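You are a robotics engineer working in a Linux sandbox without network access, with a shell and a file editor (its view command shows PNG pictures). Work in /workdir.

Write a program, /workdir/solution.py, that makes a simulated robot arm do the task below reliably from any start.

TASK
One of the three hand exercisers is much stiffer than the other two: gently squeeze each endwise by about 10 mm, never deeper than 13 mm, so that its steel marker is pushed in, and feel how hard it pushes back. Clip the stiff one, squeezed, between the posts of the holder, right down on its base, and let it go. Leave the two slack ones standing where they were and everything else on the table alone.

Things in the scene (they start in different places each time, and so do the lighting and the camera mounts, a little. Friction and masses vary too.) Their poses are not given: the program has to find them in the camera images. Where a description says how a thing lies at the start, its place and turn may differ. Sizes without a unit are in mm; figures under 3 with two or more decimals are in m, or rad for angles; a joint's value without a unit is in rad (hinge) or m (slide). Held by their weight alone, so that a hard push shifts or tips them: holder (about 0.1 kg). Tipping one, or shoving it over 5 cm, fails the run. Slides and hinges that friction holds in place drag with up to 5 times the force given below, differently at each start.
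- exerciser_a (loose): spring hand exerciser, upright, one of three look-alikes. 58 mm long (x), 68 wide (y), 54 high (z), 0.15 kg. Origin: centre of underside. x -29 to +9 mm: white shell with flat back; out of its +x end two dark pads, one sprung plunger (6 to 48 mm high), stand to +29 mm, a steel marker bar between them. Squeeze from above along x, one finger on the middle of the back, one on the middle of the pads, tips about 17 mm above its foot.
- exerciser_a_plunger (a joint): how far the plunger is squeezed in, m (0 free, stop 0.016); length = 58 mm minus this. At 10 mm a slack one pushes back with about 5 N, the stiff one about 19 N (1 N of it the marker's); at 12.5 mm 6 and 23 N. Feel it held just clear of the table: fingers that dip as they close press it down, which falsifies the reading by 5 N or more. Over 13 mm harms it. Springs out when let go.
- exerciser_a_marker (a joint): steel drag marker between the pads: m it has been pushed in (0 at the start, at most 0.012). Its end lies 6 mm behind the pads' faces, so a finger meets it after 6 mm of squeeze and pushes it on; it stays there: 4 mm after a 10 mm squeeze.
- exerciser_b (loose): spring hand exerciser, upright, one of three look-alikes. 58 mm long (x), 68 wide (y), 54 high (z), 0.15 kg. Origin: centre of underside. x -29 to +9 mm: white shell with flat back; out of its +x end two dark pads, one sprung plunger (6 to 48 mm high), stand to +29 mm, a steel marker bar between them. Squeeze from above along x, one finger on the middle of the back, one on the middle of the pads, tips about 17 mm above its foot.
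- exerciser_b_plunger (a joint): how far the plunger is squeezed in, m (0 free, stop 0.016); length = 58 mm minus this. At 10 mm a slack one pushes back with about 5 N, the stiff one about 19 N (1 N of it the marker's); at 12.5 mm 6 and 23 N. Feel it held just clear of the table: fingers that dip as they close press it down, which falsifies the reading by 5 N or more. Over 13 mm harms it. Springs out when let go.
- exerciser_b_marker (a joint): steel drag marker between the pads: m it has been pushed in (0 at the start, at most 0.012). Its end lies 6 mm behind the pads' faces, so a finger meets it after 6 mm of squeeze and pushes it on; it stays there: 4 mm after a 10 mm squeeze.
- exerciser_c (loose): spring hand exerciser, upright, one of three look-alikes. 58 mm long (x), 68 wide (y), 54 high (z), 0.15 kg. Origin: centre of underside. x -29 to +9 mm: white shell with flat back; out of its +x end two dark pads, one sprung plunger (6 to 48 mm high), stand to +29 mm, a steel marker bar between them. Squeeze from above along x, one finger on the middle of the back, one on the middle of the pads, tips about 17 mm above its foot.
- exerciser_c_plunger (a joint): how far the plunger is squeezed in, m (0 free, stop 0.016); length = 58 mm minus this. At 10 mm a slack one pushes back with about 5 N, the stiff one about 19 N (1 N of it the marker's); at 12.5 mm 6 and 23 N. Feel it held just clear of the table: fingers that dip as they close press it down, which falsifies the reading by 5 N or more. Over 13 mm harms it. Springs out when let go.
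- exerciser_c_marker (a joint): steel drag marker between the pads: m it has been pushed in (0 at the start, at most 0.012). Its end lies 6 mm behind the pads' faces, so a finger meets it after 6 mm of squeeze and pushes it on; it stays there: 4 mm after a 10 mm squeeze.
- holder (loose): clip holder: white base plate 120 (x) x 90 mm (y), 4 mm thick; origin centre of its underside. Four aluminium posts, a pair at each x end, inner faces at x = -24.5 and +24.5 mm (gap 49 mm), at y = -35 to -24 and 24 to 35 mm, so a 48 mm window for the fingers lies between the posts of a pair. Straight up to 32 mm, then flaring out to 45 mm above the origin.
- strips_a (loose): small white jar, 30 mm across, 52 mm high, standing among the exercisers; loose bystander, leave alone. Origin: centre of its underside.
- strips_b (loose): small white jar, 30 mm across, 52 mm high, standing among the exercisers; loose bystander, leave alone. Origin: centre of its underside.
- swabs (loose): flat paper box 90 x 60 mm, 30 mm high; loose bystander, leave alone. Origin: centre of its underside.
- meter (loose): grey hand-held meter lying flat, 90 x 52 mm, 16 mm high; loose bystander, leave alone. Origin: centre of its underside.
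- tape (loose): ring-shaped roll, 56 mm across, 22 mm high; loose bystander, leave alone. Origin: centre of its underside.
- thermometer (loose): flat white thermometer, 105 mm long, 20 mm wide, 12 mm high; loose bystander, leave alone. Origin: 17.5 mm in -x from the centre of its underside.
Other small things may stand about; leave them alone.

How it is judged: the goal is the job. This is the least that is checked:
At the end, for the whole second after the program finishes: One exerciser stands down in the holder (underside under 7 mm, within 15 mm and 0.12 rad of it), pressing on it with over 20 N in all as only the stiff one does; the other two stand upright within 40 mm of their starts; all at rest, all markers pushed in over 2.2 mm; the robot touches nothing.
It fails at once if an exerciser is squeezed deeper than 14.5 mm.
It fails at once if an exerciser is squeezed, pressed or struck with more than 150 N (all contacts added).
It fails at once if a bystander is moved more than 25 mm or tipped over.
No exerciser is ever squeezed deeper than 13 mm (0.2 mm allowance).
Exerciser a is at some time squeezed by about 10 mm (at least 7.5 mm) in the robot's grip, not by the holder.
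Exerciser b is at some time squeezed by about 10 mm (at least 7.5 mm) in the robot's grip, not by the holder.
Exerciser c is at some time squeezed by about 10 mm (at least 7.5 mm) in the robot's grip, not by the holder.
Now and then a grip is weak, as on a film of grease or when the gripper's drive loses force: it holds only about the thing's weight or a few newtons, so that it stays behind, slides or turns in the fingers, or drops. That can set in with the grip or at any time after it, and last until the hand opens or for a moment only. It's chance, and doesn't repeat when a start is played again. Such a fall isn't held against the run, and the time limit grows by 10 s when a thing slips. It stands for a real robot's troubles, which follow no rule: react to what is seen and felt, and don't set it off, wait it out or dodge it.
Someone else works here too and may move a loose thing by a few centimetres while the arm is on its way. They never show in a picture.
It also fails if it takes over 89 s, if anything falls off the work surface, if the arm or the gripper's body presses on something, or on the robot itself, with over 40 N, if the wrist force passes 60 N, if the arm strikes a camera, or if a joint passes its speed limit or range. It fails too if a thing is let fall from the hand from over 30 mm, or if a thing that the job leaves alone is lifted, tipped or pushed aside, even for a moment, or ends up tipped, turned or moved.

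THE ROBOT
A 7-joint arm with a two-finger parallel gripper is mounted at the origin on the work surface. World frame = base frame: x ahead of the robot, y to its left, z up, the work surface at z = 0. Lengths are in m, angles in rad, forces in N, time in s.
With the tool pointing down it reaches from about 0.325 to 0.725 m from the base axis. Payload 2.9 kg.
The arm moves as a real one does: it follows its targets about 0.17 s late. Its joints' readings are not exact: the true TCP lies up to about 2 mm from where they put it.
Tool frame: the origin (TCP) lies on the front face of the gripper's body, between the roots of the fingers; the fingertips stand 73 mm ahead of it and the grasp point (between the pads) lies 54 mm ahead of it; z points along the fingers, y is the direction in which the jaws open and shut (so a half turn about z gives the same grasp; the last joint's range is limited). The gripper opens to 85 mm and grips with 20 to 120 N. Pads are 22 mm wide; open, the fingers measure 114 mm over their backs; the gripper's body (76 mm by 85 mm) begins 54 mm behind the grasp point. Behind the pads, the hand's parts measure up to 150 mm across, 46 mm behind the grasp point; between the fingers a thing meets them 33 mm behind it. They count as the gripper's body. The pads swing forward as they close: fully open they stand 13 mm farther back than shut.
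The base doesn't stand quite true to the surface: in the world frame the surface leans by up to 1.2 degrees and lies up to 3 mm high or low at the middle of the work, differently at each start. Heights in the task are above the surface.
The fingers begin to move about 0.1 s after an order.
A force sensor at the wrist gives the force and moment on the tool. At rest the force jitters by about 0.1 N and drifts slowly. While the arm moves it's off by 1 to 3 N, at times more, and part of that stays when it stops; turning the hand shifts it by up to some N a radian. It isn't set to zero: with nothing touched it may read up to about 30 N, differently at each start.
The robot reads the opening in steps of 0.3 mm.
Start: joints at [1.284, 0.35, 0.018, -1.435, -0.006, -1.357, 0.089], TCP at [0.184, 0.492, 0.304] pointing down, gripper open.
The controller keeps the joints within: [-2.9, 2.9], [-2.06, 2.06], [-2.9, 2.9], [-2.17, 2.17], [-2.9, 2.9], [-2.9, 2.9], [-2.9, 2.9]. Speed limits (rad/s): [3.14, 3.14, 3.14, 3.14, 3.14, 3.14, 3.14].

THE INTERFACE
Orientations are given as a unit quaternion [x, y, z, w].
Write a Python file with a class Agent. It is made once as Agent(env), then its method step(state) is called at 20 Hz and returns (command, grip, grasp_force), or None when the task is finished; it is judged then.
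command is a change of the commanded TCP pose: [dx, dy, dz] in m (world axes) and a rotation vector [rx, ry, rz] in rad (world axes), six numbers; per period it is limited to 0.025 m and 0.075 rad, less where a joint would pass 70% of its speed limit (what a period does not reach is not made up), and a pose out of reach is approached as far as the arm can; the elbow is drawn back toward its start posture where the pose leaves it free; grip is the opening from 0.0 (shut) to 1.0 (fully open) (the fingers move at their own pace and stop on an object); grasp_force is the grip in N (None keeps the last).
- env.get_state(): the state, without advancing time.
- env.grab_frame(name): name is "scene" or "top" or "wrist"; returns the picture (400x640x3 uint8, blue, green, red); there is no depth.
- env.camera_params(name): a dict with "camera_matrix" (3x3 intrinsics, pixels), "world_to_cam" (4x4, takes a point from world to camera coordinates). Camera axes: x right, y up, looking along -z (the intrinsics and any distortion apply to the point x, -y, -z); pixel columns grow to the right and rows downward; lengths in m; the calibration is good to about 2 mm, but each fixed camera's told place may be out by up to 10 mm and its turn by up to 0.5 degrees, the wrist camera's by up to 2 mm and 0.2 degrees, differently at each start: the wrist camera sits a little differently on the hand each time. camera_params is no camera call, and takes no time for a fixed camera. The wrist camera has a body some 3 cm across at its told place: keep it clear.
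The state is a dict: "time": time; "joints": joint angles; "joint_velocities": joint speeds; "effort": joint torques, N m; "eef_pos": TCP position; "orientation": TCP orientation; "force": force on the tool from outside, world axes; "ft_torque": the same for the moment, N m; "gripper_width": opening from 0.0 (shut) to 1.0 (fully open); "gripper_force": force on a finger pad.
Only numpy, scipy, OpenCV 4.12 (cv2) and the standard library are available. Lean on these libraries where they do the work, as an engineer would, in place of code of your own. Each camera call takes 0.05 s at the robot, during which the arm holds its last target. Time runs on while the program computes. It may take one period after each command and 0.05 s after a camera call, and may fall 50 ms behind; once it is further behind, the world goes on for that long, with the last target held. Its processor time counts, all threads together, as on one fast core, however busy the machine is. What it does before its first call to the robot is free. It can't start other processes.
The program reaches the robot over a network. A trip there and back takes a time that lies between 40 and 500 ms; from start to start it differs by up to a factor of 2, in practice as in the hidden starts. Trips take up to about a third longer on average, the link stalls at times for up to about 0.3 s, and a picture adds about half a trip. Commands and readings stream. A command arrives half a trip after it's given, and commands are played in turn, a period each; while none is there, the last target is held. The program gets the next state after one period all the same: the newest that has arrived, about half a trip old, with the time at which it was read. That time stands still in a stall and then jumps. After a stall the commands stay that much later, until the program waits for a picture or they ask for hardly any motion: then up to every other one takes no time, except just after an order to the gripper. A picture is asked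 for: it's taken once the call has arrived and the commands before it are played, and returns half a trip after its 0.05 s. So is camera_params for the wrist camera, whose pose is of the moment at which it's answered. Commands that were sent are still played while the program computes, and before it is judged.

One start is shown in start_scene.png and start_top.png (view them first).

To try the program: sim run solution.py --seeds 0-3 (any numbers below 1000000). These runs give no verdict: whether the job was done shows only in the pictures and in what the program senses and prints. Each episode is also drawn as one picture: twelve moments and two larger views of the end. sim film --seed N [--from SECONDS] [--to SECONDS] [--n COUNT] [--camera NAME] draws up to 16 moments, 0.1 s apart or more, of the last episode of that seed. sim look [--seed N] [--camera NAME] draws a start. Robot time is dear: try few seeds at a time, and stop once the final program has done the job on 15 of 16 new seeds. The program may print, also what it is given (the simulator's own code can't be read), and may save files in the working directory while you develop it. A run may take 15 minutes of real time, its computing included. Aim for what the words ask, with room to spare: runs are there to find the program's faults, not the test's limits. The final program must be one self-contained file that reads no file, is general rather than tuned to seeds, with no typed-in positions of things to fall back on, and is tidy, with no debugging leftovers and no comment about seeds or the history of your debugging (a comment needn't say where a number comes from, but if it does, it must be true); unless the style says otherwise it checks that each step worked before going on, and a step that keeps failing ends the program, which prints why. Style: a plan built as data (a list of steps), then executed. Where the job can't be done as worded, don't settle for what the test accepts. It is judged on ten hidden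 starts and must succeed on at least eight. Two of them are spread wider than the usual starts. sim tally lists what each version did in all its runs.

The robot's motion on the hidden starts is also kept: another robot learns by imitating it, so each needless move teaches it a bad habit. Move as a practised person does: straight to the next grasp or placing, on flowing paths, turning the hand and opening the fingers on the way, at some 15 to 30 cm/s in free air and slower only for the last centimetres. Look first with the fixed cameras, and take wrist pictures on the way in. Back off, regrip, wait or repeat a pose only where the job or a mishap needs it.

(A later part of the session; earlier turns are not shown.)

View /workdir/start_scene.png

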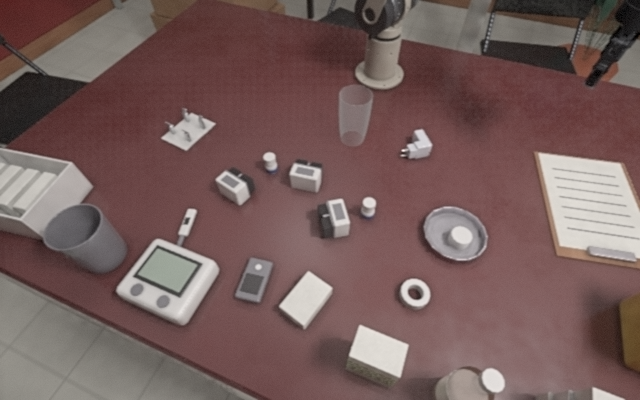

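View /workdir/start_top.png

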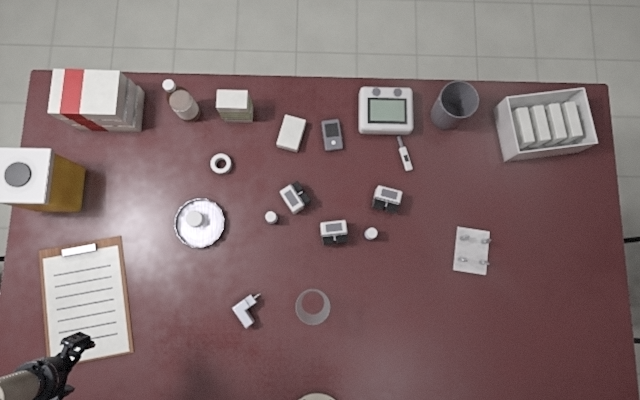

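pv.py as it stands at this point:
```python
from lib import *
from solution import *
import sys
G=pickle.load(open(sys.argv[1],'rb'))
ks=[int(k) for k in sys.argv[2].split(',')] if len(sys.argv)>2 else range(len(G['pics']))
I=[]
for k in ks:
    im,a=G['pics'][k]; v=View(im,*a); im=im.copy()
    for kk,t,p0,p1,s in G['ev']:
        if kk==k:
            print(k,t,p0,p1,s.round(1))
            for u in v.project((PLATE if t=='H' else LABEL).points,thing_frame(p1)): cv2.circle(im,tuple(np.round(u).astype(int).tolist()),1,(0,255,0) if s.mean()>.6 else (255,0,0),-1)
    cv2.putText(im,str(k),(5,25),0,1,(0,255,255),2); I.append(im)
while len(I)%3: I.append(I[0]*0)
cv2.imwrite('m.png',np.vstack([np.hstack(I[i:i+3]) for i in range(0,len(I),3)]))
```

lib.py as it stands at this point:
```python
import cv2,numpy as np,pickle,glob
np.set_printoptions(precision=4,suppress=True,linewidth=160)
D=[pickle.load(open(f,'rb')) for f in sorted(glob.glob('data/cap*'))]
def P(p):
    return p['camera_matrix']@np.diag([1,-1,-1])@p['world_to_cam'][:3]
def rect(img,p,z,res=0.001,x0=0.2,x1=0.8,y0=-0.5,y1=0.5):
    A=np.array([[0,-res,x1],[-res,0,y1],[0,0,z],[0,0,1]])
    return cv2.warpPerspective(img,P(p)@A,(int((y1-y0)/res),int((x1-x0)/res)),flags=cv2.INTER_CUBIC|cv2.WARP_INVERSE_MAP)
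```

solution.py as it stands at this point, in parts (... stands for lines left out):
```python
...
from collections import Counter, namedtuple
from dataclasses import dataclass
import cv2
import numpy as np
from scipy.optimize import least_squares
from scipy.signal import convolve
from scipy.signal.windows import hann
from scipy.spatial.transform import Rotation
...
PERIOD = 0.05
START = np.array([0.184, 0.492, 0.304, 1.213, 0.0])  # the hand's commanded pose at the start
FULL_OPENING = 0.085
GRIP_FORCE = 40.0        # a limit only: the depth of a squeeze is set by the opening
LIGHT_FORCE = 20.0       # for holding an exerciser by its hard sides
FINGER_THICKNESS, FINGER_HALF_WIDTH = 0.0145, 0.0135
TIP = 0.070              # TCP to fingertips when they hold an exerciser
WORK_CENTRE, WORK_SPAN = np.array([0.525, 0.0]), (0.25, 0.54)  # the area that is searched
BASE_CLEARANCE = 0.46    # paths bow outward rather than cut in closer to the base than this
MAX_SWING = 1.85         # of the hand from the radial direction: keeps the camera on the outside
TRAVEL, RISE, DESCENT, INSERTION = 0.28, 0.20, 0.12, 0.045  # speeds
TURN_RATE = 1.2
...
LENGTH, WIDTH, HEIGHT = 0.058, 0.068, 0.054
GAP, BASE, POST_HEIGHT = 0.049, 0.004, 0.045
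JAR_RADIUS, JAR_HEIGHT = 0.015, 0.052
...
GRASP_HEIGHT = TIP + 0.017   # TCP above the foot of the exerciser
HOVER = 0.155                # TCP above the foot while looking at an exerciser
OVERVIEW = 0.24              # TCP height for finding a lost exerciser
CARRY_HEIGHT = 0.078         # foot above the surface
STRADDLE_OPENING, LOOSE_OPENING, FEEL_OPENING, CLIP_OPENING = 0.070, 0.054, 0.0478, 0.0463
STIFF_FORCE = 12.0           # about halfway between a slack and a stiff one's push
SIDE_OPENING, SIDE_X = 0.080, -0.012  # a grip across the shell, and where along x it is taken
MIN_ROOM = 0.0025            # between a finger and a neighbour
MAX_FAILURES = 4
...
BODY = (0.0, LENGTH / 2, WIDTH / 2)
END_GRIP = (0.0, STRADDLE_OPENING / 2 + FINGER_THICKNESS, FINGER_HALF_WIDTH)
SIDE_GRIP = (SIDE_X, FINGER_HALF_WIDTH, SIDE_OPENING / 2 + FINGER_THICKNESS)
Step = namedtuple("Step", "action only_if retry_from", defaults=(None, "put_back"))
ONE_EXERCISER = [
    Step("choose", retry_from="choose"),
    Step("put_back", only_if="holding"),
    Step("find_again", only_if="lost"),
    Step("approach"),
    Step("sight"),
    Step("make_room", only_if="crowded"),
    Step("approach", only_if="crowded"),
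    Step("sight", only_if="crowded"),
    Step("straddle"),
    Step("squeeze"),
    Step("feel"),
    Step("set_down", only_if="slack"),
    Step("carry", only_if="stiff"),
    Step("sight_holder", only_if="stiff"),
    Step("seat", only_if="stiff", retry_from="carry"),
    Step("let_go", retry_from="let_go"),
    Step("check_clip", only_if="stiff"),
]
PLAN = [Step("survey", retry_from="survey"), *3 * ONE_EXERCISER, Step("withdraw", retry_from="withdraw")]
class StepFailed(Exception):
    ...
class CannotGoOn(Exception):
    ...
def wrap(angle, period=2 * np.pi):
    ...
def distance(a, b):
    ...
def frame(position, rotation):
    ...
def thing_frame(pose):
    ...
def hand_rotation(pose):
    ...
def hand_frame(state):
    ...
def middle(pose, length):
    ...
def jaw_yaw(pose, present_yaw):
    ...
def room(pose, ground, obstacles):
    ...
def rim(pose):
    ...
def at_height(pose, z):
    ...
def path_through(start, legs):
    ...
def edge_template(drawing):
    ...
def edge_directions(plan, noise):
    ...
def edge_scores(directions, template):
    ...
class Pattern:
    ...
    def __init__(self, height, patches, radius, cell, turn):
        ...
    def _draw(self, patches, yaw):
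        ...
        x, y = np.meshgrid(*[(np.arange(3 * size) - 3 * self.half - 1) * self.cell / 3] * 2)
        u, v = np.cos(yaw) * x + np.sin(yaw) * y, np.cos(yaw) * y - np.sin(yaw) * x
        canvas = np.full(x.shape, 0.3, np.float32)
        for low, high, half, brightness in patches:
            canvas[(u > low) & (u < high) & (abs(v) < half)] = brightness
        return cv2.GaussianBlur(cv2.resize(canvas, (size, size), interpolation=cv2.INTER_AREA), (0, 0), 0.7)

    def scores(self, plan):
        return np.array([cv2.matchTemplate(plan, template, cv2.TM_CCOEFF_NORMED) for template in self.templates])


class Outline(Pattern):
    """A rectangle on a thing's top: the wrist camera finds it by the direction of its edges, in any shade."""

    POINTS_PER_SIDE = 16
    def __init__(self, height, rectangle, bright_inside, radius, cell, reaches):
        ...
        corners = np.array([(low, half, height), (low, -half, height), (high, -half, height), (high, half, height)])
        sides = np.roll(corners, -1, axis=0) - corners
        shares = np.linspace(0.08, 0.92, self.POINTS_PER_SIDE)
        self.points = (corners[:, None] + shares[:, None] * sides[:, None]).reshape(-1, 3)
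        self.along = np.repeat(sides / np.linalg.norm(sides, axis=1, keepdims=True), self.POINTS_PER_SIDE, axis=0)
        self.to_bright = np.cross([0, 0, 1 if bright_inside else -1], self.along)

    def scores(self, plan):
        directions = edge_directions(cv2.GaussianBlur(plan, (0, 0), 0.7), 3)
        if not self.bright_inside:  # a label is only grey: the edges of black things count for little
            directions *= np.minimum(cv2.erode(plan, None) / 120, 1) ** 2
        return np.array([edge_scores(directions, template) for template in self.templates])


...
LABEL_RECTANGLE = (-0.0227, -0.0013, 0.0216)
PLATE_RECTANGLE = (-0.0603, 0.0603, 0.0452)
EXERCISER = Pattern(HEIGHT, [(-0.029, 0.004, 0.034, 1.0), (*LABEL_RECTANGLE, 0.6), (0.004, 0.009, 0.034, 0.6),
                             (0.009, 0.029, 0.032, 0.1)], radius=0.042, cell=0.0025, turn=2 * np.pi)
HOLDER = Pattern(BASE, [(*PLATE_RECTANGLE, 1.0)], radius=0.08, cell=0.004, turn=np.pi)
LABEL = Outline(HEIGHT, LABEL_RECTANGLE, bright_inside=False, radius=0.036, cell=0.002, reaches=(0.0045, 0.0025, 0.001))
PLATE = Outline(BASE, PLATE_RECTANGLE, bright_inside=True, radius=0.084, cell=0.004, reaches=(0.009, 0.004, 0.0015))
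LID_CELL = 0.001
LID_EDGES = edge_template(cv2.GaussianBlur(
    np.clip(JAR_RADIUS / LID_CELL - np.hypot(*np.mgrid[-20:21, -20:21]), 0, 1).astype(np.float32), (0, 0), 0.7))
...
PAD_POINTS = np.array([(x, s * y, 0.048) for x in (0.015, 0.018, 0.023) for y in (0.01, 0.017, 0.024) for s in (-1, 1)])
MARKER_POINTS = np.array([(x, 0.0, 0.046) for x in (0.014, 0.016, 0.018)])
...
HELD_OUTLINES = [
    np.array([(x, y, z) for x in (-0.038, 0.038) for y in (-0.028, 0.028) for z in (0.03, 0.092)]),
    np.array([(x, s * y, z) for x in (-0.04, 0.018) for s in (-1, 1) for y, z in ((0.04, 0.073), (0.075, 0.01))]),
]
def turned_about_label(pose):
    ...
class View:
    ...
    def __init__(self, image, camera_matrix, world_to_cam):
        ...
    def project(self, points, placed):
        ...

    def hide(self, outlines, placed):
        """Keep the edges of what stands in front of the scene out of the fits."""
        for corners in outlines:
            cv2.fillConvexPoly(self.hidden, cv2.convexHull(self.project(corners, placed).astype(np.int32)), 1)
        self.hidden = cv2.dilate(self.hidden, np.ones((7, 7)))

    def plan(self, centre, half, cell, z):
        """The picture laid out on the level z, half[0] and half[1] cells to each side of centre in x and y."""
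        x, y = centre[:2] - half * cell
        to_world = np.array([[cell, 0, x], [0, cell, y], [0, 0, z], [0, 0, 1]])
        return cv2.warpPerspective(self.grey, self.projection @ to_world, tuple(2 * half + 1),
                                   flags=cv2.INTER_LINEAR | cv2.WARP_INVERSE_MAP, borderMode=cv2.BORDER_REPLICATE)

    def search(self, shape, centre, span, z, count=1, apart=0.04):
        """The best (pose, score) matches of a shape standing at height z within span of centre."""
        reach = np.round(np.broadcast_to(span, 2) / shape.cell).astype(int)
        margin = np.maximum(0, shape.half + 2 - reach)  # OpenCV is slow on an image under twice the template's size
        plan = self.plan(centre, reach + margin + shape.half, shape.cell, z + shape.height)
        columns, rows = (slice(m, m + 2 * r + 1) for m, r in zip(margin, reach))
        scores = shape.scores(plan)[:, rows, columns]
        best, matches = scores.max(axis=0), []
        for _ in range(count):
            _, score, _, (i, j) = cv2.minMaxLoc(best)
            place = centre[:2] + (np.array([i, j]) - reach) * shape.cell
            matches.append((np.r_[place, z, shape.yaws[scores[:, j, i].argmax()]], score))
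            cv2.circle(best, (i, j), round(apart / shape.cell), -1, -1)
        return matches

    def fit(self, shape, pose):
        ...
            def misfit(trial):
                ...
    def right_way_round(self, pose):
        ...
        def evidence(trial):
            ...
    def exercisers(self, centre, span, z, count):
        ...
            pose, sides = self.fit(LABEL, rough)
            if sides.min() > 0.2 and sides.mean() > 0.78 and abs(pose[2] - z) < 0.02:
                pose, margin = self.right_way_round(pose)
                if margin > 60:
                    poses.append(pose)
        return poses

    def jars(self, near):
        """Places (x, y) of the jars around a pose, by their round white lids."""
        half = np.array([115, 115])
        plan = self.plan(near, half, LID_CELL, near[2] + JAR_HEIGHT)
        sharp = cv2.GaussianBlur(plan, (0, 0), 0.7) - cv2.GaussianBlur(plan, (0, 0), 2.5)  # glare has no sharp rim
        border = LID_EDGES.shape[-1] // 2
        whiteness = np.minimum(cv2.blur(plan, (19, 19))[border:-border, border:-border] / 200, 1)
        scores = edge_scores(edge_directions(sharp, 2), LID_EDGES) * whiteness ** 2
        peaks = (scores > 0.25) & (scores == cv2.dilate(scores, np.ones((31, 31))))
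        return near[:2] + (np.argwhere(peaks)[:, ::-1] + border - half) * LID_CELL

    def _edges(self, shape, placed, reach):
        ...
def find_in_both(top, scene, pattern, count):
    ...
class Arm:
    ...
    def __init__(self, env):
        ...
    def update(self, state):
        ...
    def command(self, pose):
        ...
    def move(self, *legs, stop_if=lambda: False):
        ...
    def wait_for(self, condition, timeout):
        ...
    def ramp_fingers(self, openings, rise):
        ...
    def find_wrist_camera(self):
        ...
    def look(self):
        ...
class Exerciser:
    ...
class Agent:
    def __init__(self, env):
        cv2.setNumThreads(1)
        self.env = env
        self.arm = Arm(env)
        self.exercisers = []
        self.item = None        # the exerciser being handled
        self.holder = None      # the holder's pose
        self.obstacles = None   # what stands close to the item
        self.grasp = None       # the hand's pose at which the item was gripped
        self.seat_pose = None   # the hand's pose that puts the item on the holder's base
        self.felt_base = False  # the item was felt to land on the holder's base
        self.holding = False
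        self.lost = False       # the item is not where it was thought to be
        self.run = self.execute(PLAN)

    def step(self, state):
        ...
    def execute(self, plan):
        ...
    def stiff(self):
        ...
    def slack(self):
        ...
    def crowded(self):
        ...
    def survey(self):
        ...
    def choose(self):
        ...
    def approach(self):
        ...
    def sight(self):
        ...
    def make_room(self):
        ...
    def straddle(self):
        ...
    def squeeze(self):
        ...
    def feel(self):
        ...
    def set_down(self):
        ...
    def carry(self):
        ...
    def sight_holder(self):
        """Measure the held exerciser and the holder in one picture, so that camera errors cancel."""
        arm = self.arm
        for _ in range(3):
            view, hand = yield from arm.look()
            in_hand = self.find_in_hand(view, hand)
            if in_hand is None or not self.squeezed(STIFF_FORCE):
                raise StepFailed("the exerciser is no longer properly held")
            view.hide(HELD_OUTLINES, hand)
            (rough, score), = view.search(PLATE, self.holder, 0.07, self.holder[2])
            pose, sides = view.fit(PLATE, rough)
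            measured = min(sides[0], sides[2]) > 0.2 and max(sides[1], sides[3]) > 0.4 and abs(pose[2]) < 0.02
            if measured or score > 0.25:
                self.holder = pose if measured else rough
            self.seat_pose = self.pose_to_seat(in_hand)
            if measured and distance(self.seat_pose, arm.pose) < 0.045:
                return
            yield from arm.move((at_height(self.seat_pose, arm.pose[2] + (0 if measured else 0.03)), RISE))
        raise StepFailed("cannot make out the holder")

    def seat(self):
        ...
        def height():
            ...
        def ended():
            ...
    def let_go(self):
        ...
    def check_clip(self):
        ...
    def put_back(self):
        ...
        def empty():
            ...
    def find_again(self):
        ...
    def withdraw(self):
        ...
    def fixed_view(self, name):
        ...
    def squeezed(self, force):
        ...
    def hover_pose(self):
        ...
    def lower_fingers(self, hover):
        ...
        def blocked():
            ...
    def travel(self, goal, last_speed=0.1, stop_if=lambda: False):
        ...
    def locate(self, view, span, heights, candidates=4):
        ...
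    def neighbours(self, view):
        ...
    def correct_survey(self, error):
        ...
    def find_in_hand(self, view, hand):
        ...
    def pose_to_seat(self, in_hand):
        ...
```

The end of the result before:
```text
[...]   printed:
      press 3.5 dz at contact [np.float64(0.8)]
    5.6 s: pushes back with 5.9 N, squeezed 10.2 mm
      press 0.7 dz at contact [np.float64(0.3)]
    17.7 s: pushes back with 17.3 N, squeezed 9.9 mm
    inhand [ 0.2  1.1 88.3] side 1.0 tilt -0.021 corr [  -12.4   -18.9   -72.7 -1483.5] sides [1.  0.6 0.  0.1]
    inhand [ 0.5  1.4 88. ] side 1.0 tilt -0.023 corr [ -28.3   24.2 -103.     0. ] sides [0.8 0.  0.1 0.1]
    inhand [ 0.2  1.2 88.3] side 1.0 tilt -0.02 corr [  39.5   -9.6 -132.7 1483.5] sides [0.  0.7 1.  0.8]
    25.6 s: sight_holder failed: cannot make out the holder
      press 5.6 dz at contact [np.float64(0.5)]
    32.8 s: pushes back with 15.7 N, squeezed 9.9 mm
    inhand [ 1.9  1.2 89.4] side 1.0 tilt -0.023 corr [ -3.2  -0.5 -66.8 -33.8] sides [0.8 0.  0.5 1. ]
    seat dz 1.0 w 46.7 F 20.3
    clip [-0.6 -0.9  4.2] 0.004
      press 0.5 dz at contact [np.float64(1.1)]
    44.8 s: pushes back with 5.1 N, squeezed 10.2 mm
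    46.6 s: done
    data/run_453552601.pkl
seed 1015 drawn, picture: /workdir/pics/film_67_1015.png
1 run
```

```bash
cd /workdir; python3 pv.py data/run_453552601.pkl 3,4,5,6,7,9 | grep " H "; sim film --seed 1015 --from 9.5 --to 17.5 --n 12 --camera wrist
```

View /workdir/m.png

View /workdir/pics/part_3_1015.png

```text
4 H [ 0.4246  0.4352  0.     -1.3963] [ 0.4174  0.4336 -0.0105 -1.518 ] [1.  0.6 0.  0.1]
5 H [ 0.3966  0.4592  0.     -1.3963] [ 0.4021  0.4627  0.0181 -1.3759] [0.8 0.  0.1 0.1]
6 H [0.4366 0.4512 0.     0.0873] [0.4334 0.4525 0.0043 0.0553] [0.  0.7 1.  0.8]
9 H [0.4345 0.4528 0.0047 0.0535] [0.4337 0.4529 0.0047 0.0503] [1.  0.3 1.  1. ]
picture: /workdir/pics/part_3_1015.png
```

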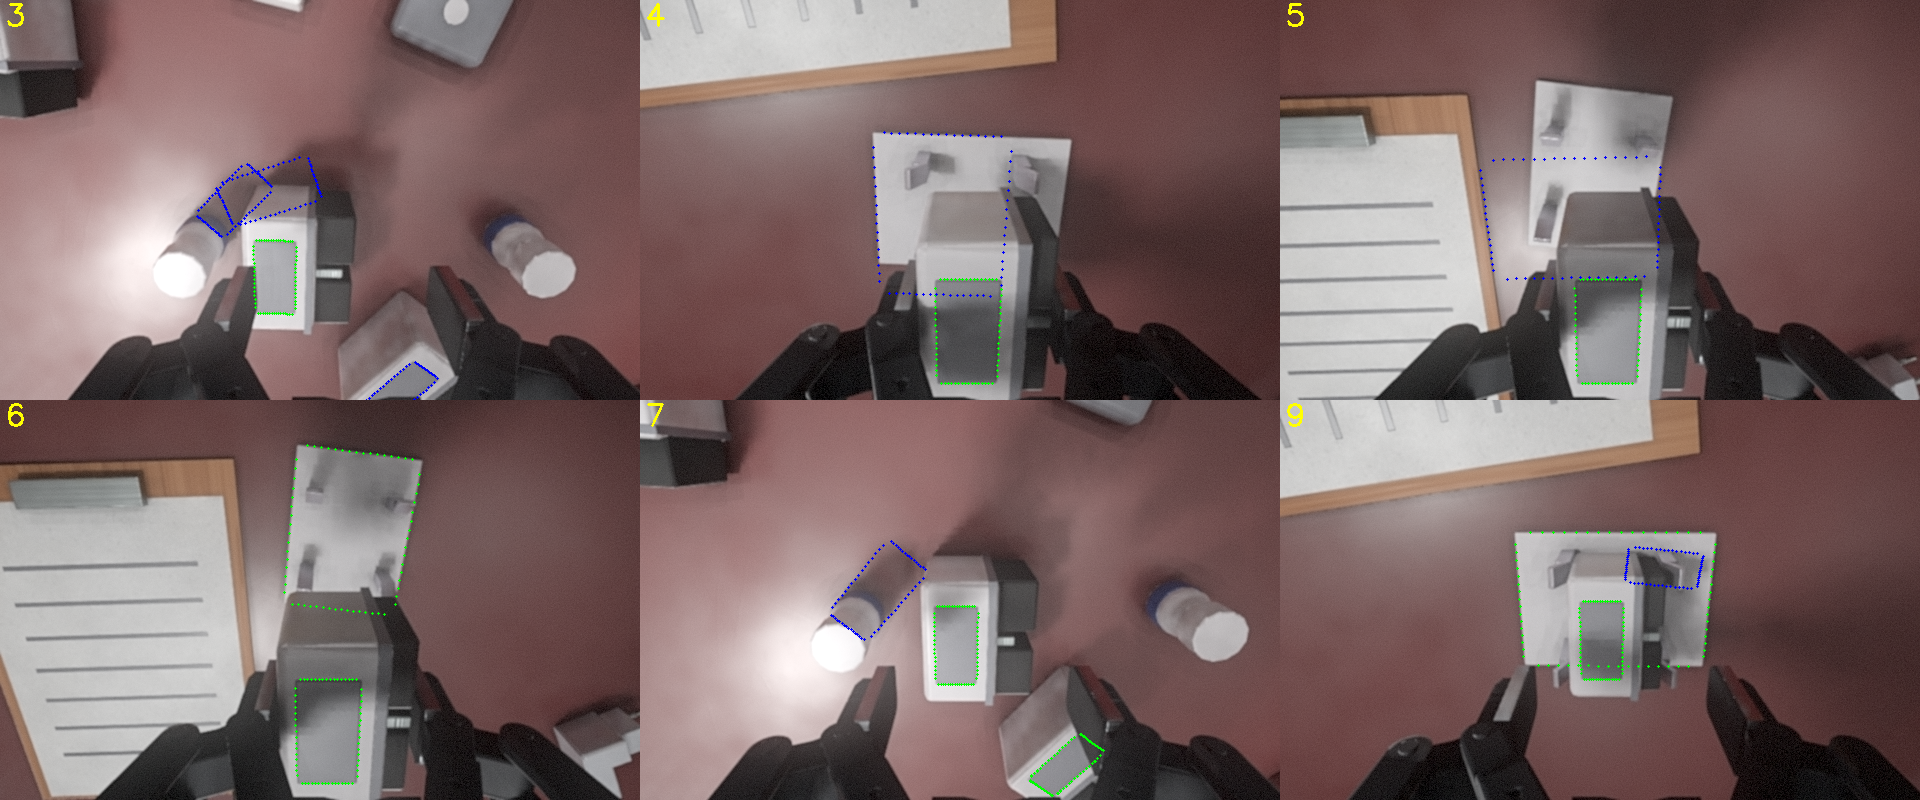

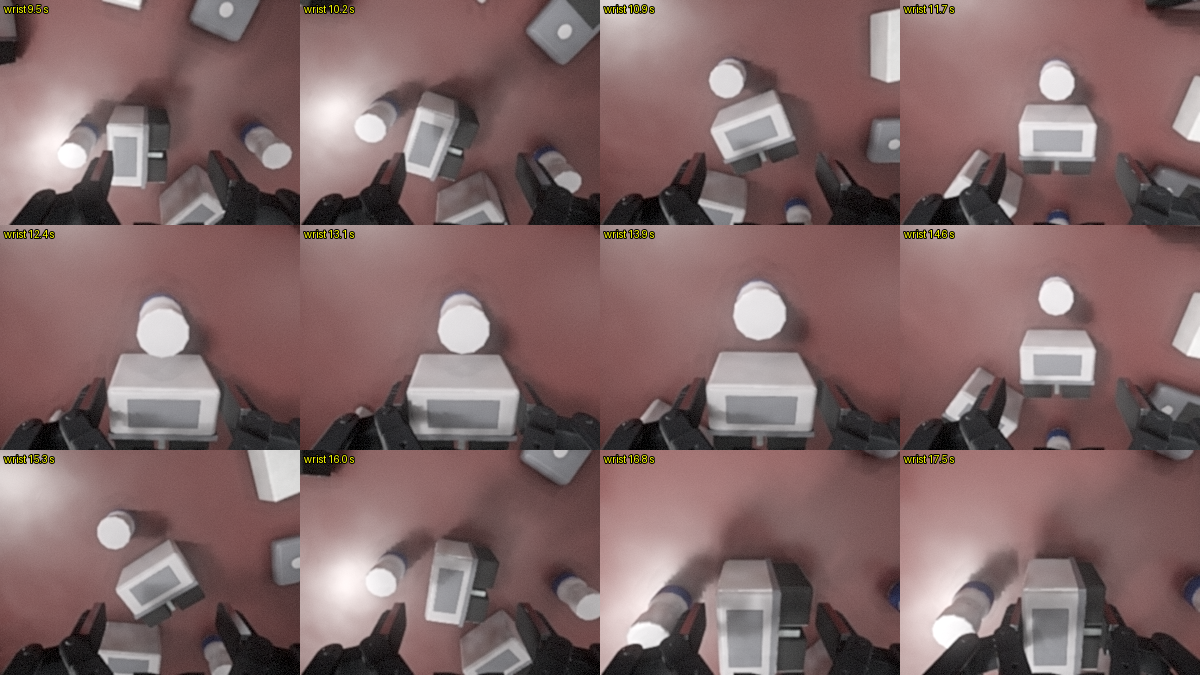

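```bash
cd /workdir; python3 - <<'E'
s=open('solution.py').read()
def rep(a,b):
    global s
    assert s.count(a)==1,a
    s=s.replace(a,b)
def between(a,b,new):
    global s
    i=s.index(a);j=s.index(b,i); s=s[:i]+new+s[j:]
rep('''    def scores(self, plan):
        return np.array([cv2.match''','''    def scores(self, plan, _visible):
        return np.array([cv2.match''')
rep('''    def scores(self, plan):
        directions = edge_directions(cv2.GaussianBlur(plan, (0, 0), 0.7), 3)''','''    def scores(self, plan, visible):
        directions = edge_directions(cv2.GaussianBlur(plan, (0, 0), 0.7), 3) * visible''')
rep("def plan(self, centre, half, cell, z):\n        \"\"\"The picture laid","def plan(self, picture, centre, half, cell, z):\n        \"\"\"A picture laid")
rep("cv2.warpPerspective(self.grey,","cv2.warpPerspective(picture,")
rep("        plan = self.plan(centre, reach + margin + shape.half, shape.cell, z + shape.height)\n",
"""        plan, hidden = (self.plan(picture, centre, reach + margin + shape.half, shape.cell, z + shape.height)
                        for picture in (self.grey, self.hidden))
""")
rep("shape.scores(plan)","shape.scores(plan, hidden == 0)")
rep("self.plan(near,","self.plan(self.grey, near,")
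rep("out of the fits.","out of searches and fits.")
rep('''    def jars(self''','''    def holder(self, near):
        """The holder's pose, and whether it was measured or only glimpsed or not seen at all."""
        matches = self.search(PLATE, near, 0.07, near[2], 3, apart=0.012)
        fits = [self.fit(PLATE, rough) for rough, _ in matches]
        for pose, sides in sorted(fits, key=lambda fit: -fit[1].sum()):
            if min(sides[0], sides[2]) > 0.2 and max(sides[1], sides[3]) > 0.4 and abs(pose[2]) < 0.02:
                return pose, True
        glimpses = [rough for rough, score in matches if score > 0.2 and abs(wrap(rough[3] - near[3], np.pi)) < 0.6]
        return (glimpses[0] if glimpses else near), False

    def jars(self''')
between("            (rough, score), = view.search(PLATE","            self.seat_pose =","            self.holder, measured = view.holder(self.holder)\n")
open('solution.py','w').write(s)
E
cat > t9.py <<'E'
from lib import *
from solution import *
import os,time
for f in sorted(glob.glob('data/run*'),key=os.path.getmtime):
    G=pickle.load(open(f,'rb'))
    for k,(im,a) in enumerate(G['pics']):
        ev=[e for e in G['ev'] if e[0]==k]
        if not ev or len(ev[0][2])!=5 or ev[-1][1]!='H': continue
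        h2c=np.linalg.inv(np.array([[0,.9448,.3275,.0847],[1,0,0,-.0069],[0,.3275,-.9448,-.0708],[0,0,0,1]]))
        hand=np.linalg.inv(a[1])@h2c
        v=View(im,*a);v.hide(HELD_OUTLINES,hand);near=np.r_[hand[:2,3],0,wrap(np.arctan2(hand[1,0],hand[0,0])+np.pi/2,np.pi)]
        m=v.search(PLATE,near,.07,0,3,.012);t=time.process_time();p,ok=v.holder(near)
        print(f[-8:],k,ok,((p-ev[-1][3])*1e3).round(1),np.round([x[1] for x in m],2),round(time.process_time()-t,2))
E
python3 t9.py
```

```text
7710.pkl 4 True [ 0.   0.5 -1.1 -0.9] [0.41 0.28 0.26] 0.09
6682.pkl 5 True [-0.1  0.4 -1.1 -0.7] [0.46 0.32 0.28] 0.07
2799.pkl 5 True [-0.1 -0.4 -1.1 -0. ] [0.48 0.31 0.29] 0.05
4308.pkl 3 True [ 0.1  0.3 -1.3  0.4] [0.45 0.31 0.28] 0.06
6163.pkl 3 True [-0.2  0.4 -1.2 -0.1] [0.38 0.27 0.24] 0.06
7990.pkl 5 True [ 0.  -0.   0.  -0.3] [0.44 0.3  0.28] 0.06
9770.pkl 3 True [-0.   0.  -0.1  0. ] [0.47 0.33 0.32] 0.06
1093.pkl 3 True [-0.   0.   0.  -0.1] [0.43 0.34 0.25] 0.15
3548.pkl 3 True [-0.  -0.   0.   1.1] [0.42 0.32 0.26] 0.13
0395.pkl 3 True [-0.  -0.  -0.1 -0.2] [0.43 0.33 0.27] 0.1
2870.pkl 13 True [ 0.  -0.  -0.2 -0.9] [0.45 0.35 0.26] 0.11
9679.pkl 4 True [ 0.1 -0.  -0.  -0.3] [0.43 0.33 0.27] 0.11
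1523.pkl 3 True [ 0.   0.  -0.1 -0.1] [0.47 0.33 0.32] 0.07
1523.pkl 7 True [-0.   0.   0.1  1.4] [0.45 0.33 0.31] 0.06
4673.pkl 4 True [-0.1 -0.1 -0.3 -0.9] [0.44 0.33 0.28] 0.09
6289.pkl 4 True [ 0.  -0.   0.2 -0.5] [0.45 0.32 0.27] 0.11
8602.pkl 3 True [0.  0.  0.  0.1] [0.48 0.35 0.28] 0.13
6070.pkl 4 True [-0.   0.   0.2 -0.3] [0.42 0.32 0.27] 0.1
7694.pkl 3 True [ 0.  -0.  -0.1 -0.3] [0.48 0.35 0.25] 0.06
7754.pkl 5 True [-0.  -0.   0.1 -0.3] [0.46 0.34 0.3 ] 0.06
1452.pkl 5 True [-0.  -0.  -0.1 -1.7] [0.48 0.33 0.3 ] 0.07
2300.pkl 6 True [ 0.   0.  -0.  -1.7] [0.43 0.29 0.28] 0.06
8426.pkl 3 True [-0.  -0.   0.  -0.4] [0.49 0.32 0.31] 0.06
2601.pkl 4 True [  17.6   18.6   15.1 1570.5] [0.44 0.34 0.26] 0.06
2601.pkl 5 False [  46.1    7.3  -18.1 -107.7] [0.43 0.39 0.37] 0.06
2601.pkl 6 True [   13.3    19.4    14.1 -1571.8] [0.5  0.42 0.38] 0.13
2601.pkl 8 True [ 0.   0.   0.  -0.2] [0.45 0.33 0.26] 0.1
```

```bash
cd /workdir; sed -i 's/max(sides\[1\], sides\[3\]) > 0.4 and abs(pose\[2\]) < 0.02/max(sides[1], sides[3]) > 0.6 and abs(pose[2]) < 0.016/; s/"""The holder.s pose, and whether it was measured or only glimpsed or not seen at all."""/"""The holder'"'"'s pose and True; or, if too little of its plate is seen, a best guess and False."""/' solution.py; python3 t9.py | grep -e False -e 2601; sim run solution.py --seeds 1015 | grep -v drawn; sim run solution.py --seeds 2000-2007 | grep -v drawn
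```

```text
2601.pkl 4 True [  17.6   18.6   15.1 1570.5] [0.44 0.34 0.26] 0.06
2601.pkl 5 False [  46.1    7.3  -18.1 -107.7] [0.43 0.39 0.37] 0.06
2601.pkl 6 False [   15.5    15.1    -4.3 -1538.8] [0.5  0.42 0.38] 0.07
2601.pkl 8 True [ 0.   0.   0.  -0.2] [0.45 0.33 0.26] 0.07
seed 1015: ran (32.51 s, 0.25 s of it while the program computed)
  peaks (forces smoothed over 0.04 s; joint_speed as a share of its limit): {'wrist_N': 11.57, 'joint_speed': 0.34}; upsets: ['exerciser_a was moved 29 mm at 2.9 s']
  printed:
    5.6 s: pushes back with 5.9 N, squeezed 10.2 mm
    17.6 s: pushes back with 17.3 N, squeezed 9.9 mm
    29.3 s: pushes back with 5.1 N, squeezed 10.2 mm
    31.1 s: done
1 run
seed 2000: ran (31.27 s, 0.24 s of it while the program computed)
  peaks (forces smoothed over 0.04 s; joint_speed as a share of its limit): {'wrist_N': 16.96, 'joint_speed': 0.35}; upsets: ['exerciser_a was moved 18 mm at 3.3 s']
  printed:
    5.2 s: pushes back with 6.3 N, squeezed 10.2 mm
    17.3 s: pushes back with 18.6 N, squeezed 9.9 mm
    28.0 s: pushes back with 5.5 N, squeezed 10.2 mm
    29.9 s: done
seed 2001: ran (27.59 s, 0.3 s of it while the program computed)
  peaks (forces smoothed over 0.04 s; joint_speed as a share of its limit): {'wrist_N': 11.71, 'joint_speed': 0.26}
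  printed:
    6.1 s: pushes back with 17.8 N, squeezed 9.9 mm
    18.6 s: pushes back with 5.2 N, squeezed 10.2 mm
    24.2 s: pushes back with 7.6 N, squeezed 10.2 mm
    26.2 s: done
seed 2002: ran (26.32 s, 0.31 s of it while the program computed)
  peaks (forces smoothed over 0.04 s; joint_speed as a share of its limit): {'wrist_N': 23.82, 'joint_speed': 0.41}
  printed:
    5.7 s: pushes back with 19.0 N, squeezed 9.9 mm
    17.3 s: pushes back with 6.9 N, squeezed 10.2 mm
    23.1 s: pushes back with 6.3 N, squeezed 10.2 mm
    24.9 s: done
seed 2003: ran (26.37 s, 0.39 s of it while the program computed)
  peaks (forces smoothed over 0.04 s; joint_speed as a share of its limit): {'wrist_N': 10.51, 'joint_speed': 0.24}
  printed:
    5.3 s: pushes back with 5.4 N, squeezed 10.2 mm
    11.5 s: pushes back with 17.2 N, squeezed 9.9 mm
    23.0 s: pushes back with 5.4 N, squeezed 10.2 mm
    25.0 s: done
seed 2004: ran (28.19 s, 0.17 s of it while the program computed)
  peaks (forces smoothed over 0.04 s; joint_speed as a share of its limit): {'wrist_N': 26.83, 'joint_speed': 0.31}; upsets: ['exerciser_a was moved 35 mm at 2.7 s']
  printed:
    5.8 s: pushes back with 7.7 N, squeezed 10.2 mm
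    12.8 s: pushes back with 19.1 N, squeezed 9.9 mm
    24.8 s: pushes back with 5.0 N, squeezed 10.2 mm
    26.8 s: done
seed 2005: ran (25.81 s, 0.35 s of it while the program computed)
  peaks (forces smoothed over 0.04 s; joint_speed as a share of its limit): {'wrist_N': 10.49, 'joint_speed': 0.25}; upsets: ['exerciser_a was moved 27 mm at 9.4 s']
  printed:
    5.9 s: pushes back with 6.8 N, squeezed 10.2 mm
    11.1 s: pushes back with 7.1 N, squeezed 10.2 mm
    16.9 s: pushes back with 19.3 N, squeezed 9.9 mm
    24.5 s: done
seed 2006: ran (26.7 s, 0.12 s of it while the program computed)
  peaks (forces smoothed over 0.04 s; joint_speed as a share of its limit): {'wrist_N': 13.04, 'joint_speed': 0.41}; upsets: ['exerciser_a was moved 24 mm at 8.7 s']
  printed:
    5.8 s: pushes back with 5.5 N, squeezed 10.2 mm
    12.2 s: pushes back with 7.8 N, squeezed 10.2 mm
    17.9 s: pushes back with 20.3 N, squeezed 9.9 mm
    25.4 s: done
seed 2007: ran (27.47 s, 0.3 s of it while the program computed)
  peaks (forces smoothed over 0.04 s; joint_speed as a share of its limit): {'wrist_N': 12.14, 'joint_speed': 0.35}; upsets: ['exerciser_a was moved 34 mm at 2.5 s']
  printed:
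    5.8 s: pushes back with 6.0 N, squeezed 10.2 mm
    12.5 s: pushes back with 19.3 N, squeezed 9.9 mm
    24.2 s: pushes back with 8.0 N, squeezed 10.2 mm
    26.1 s: done
8 run
```

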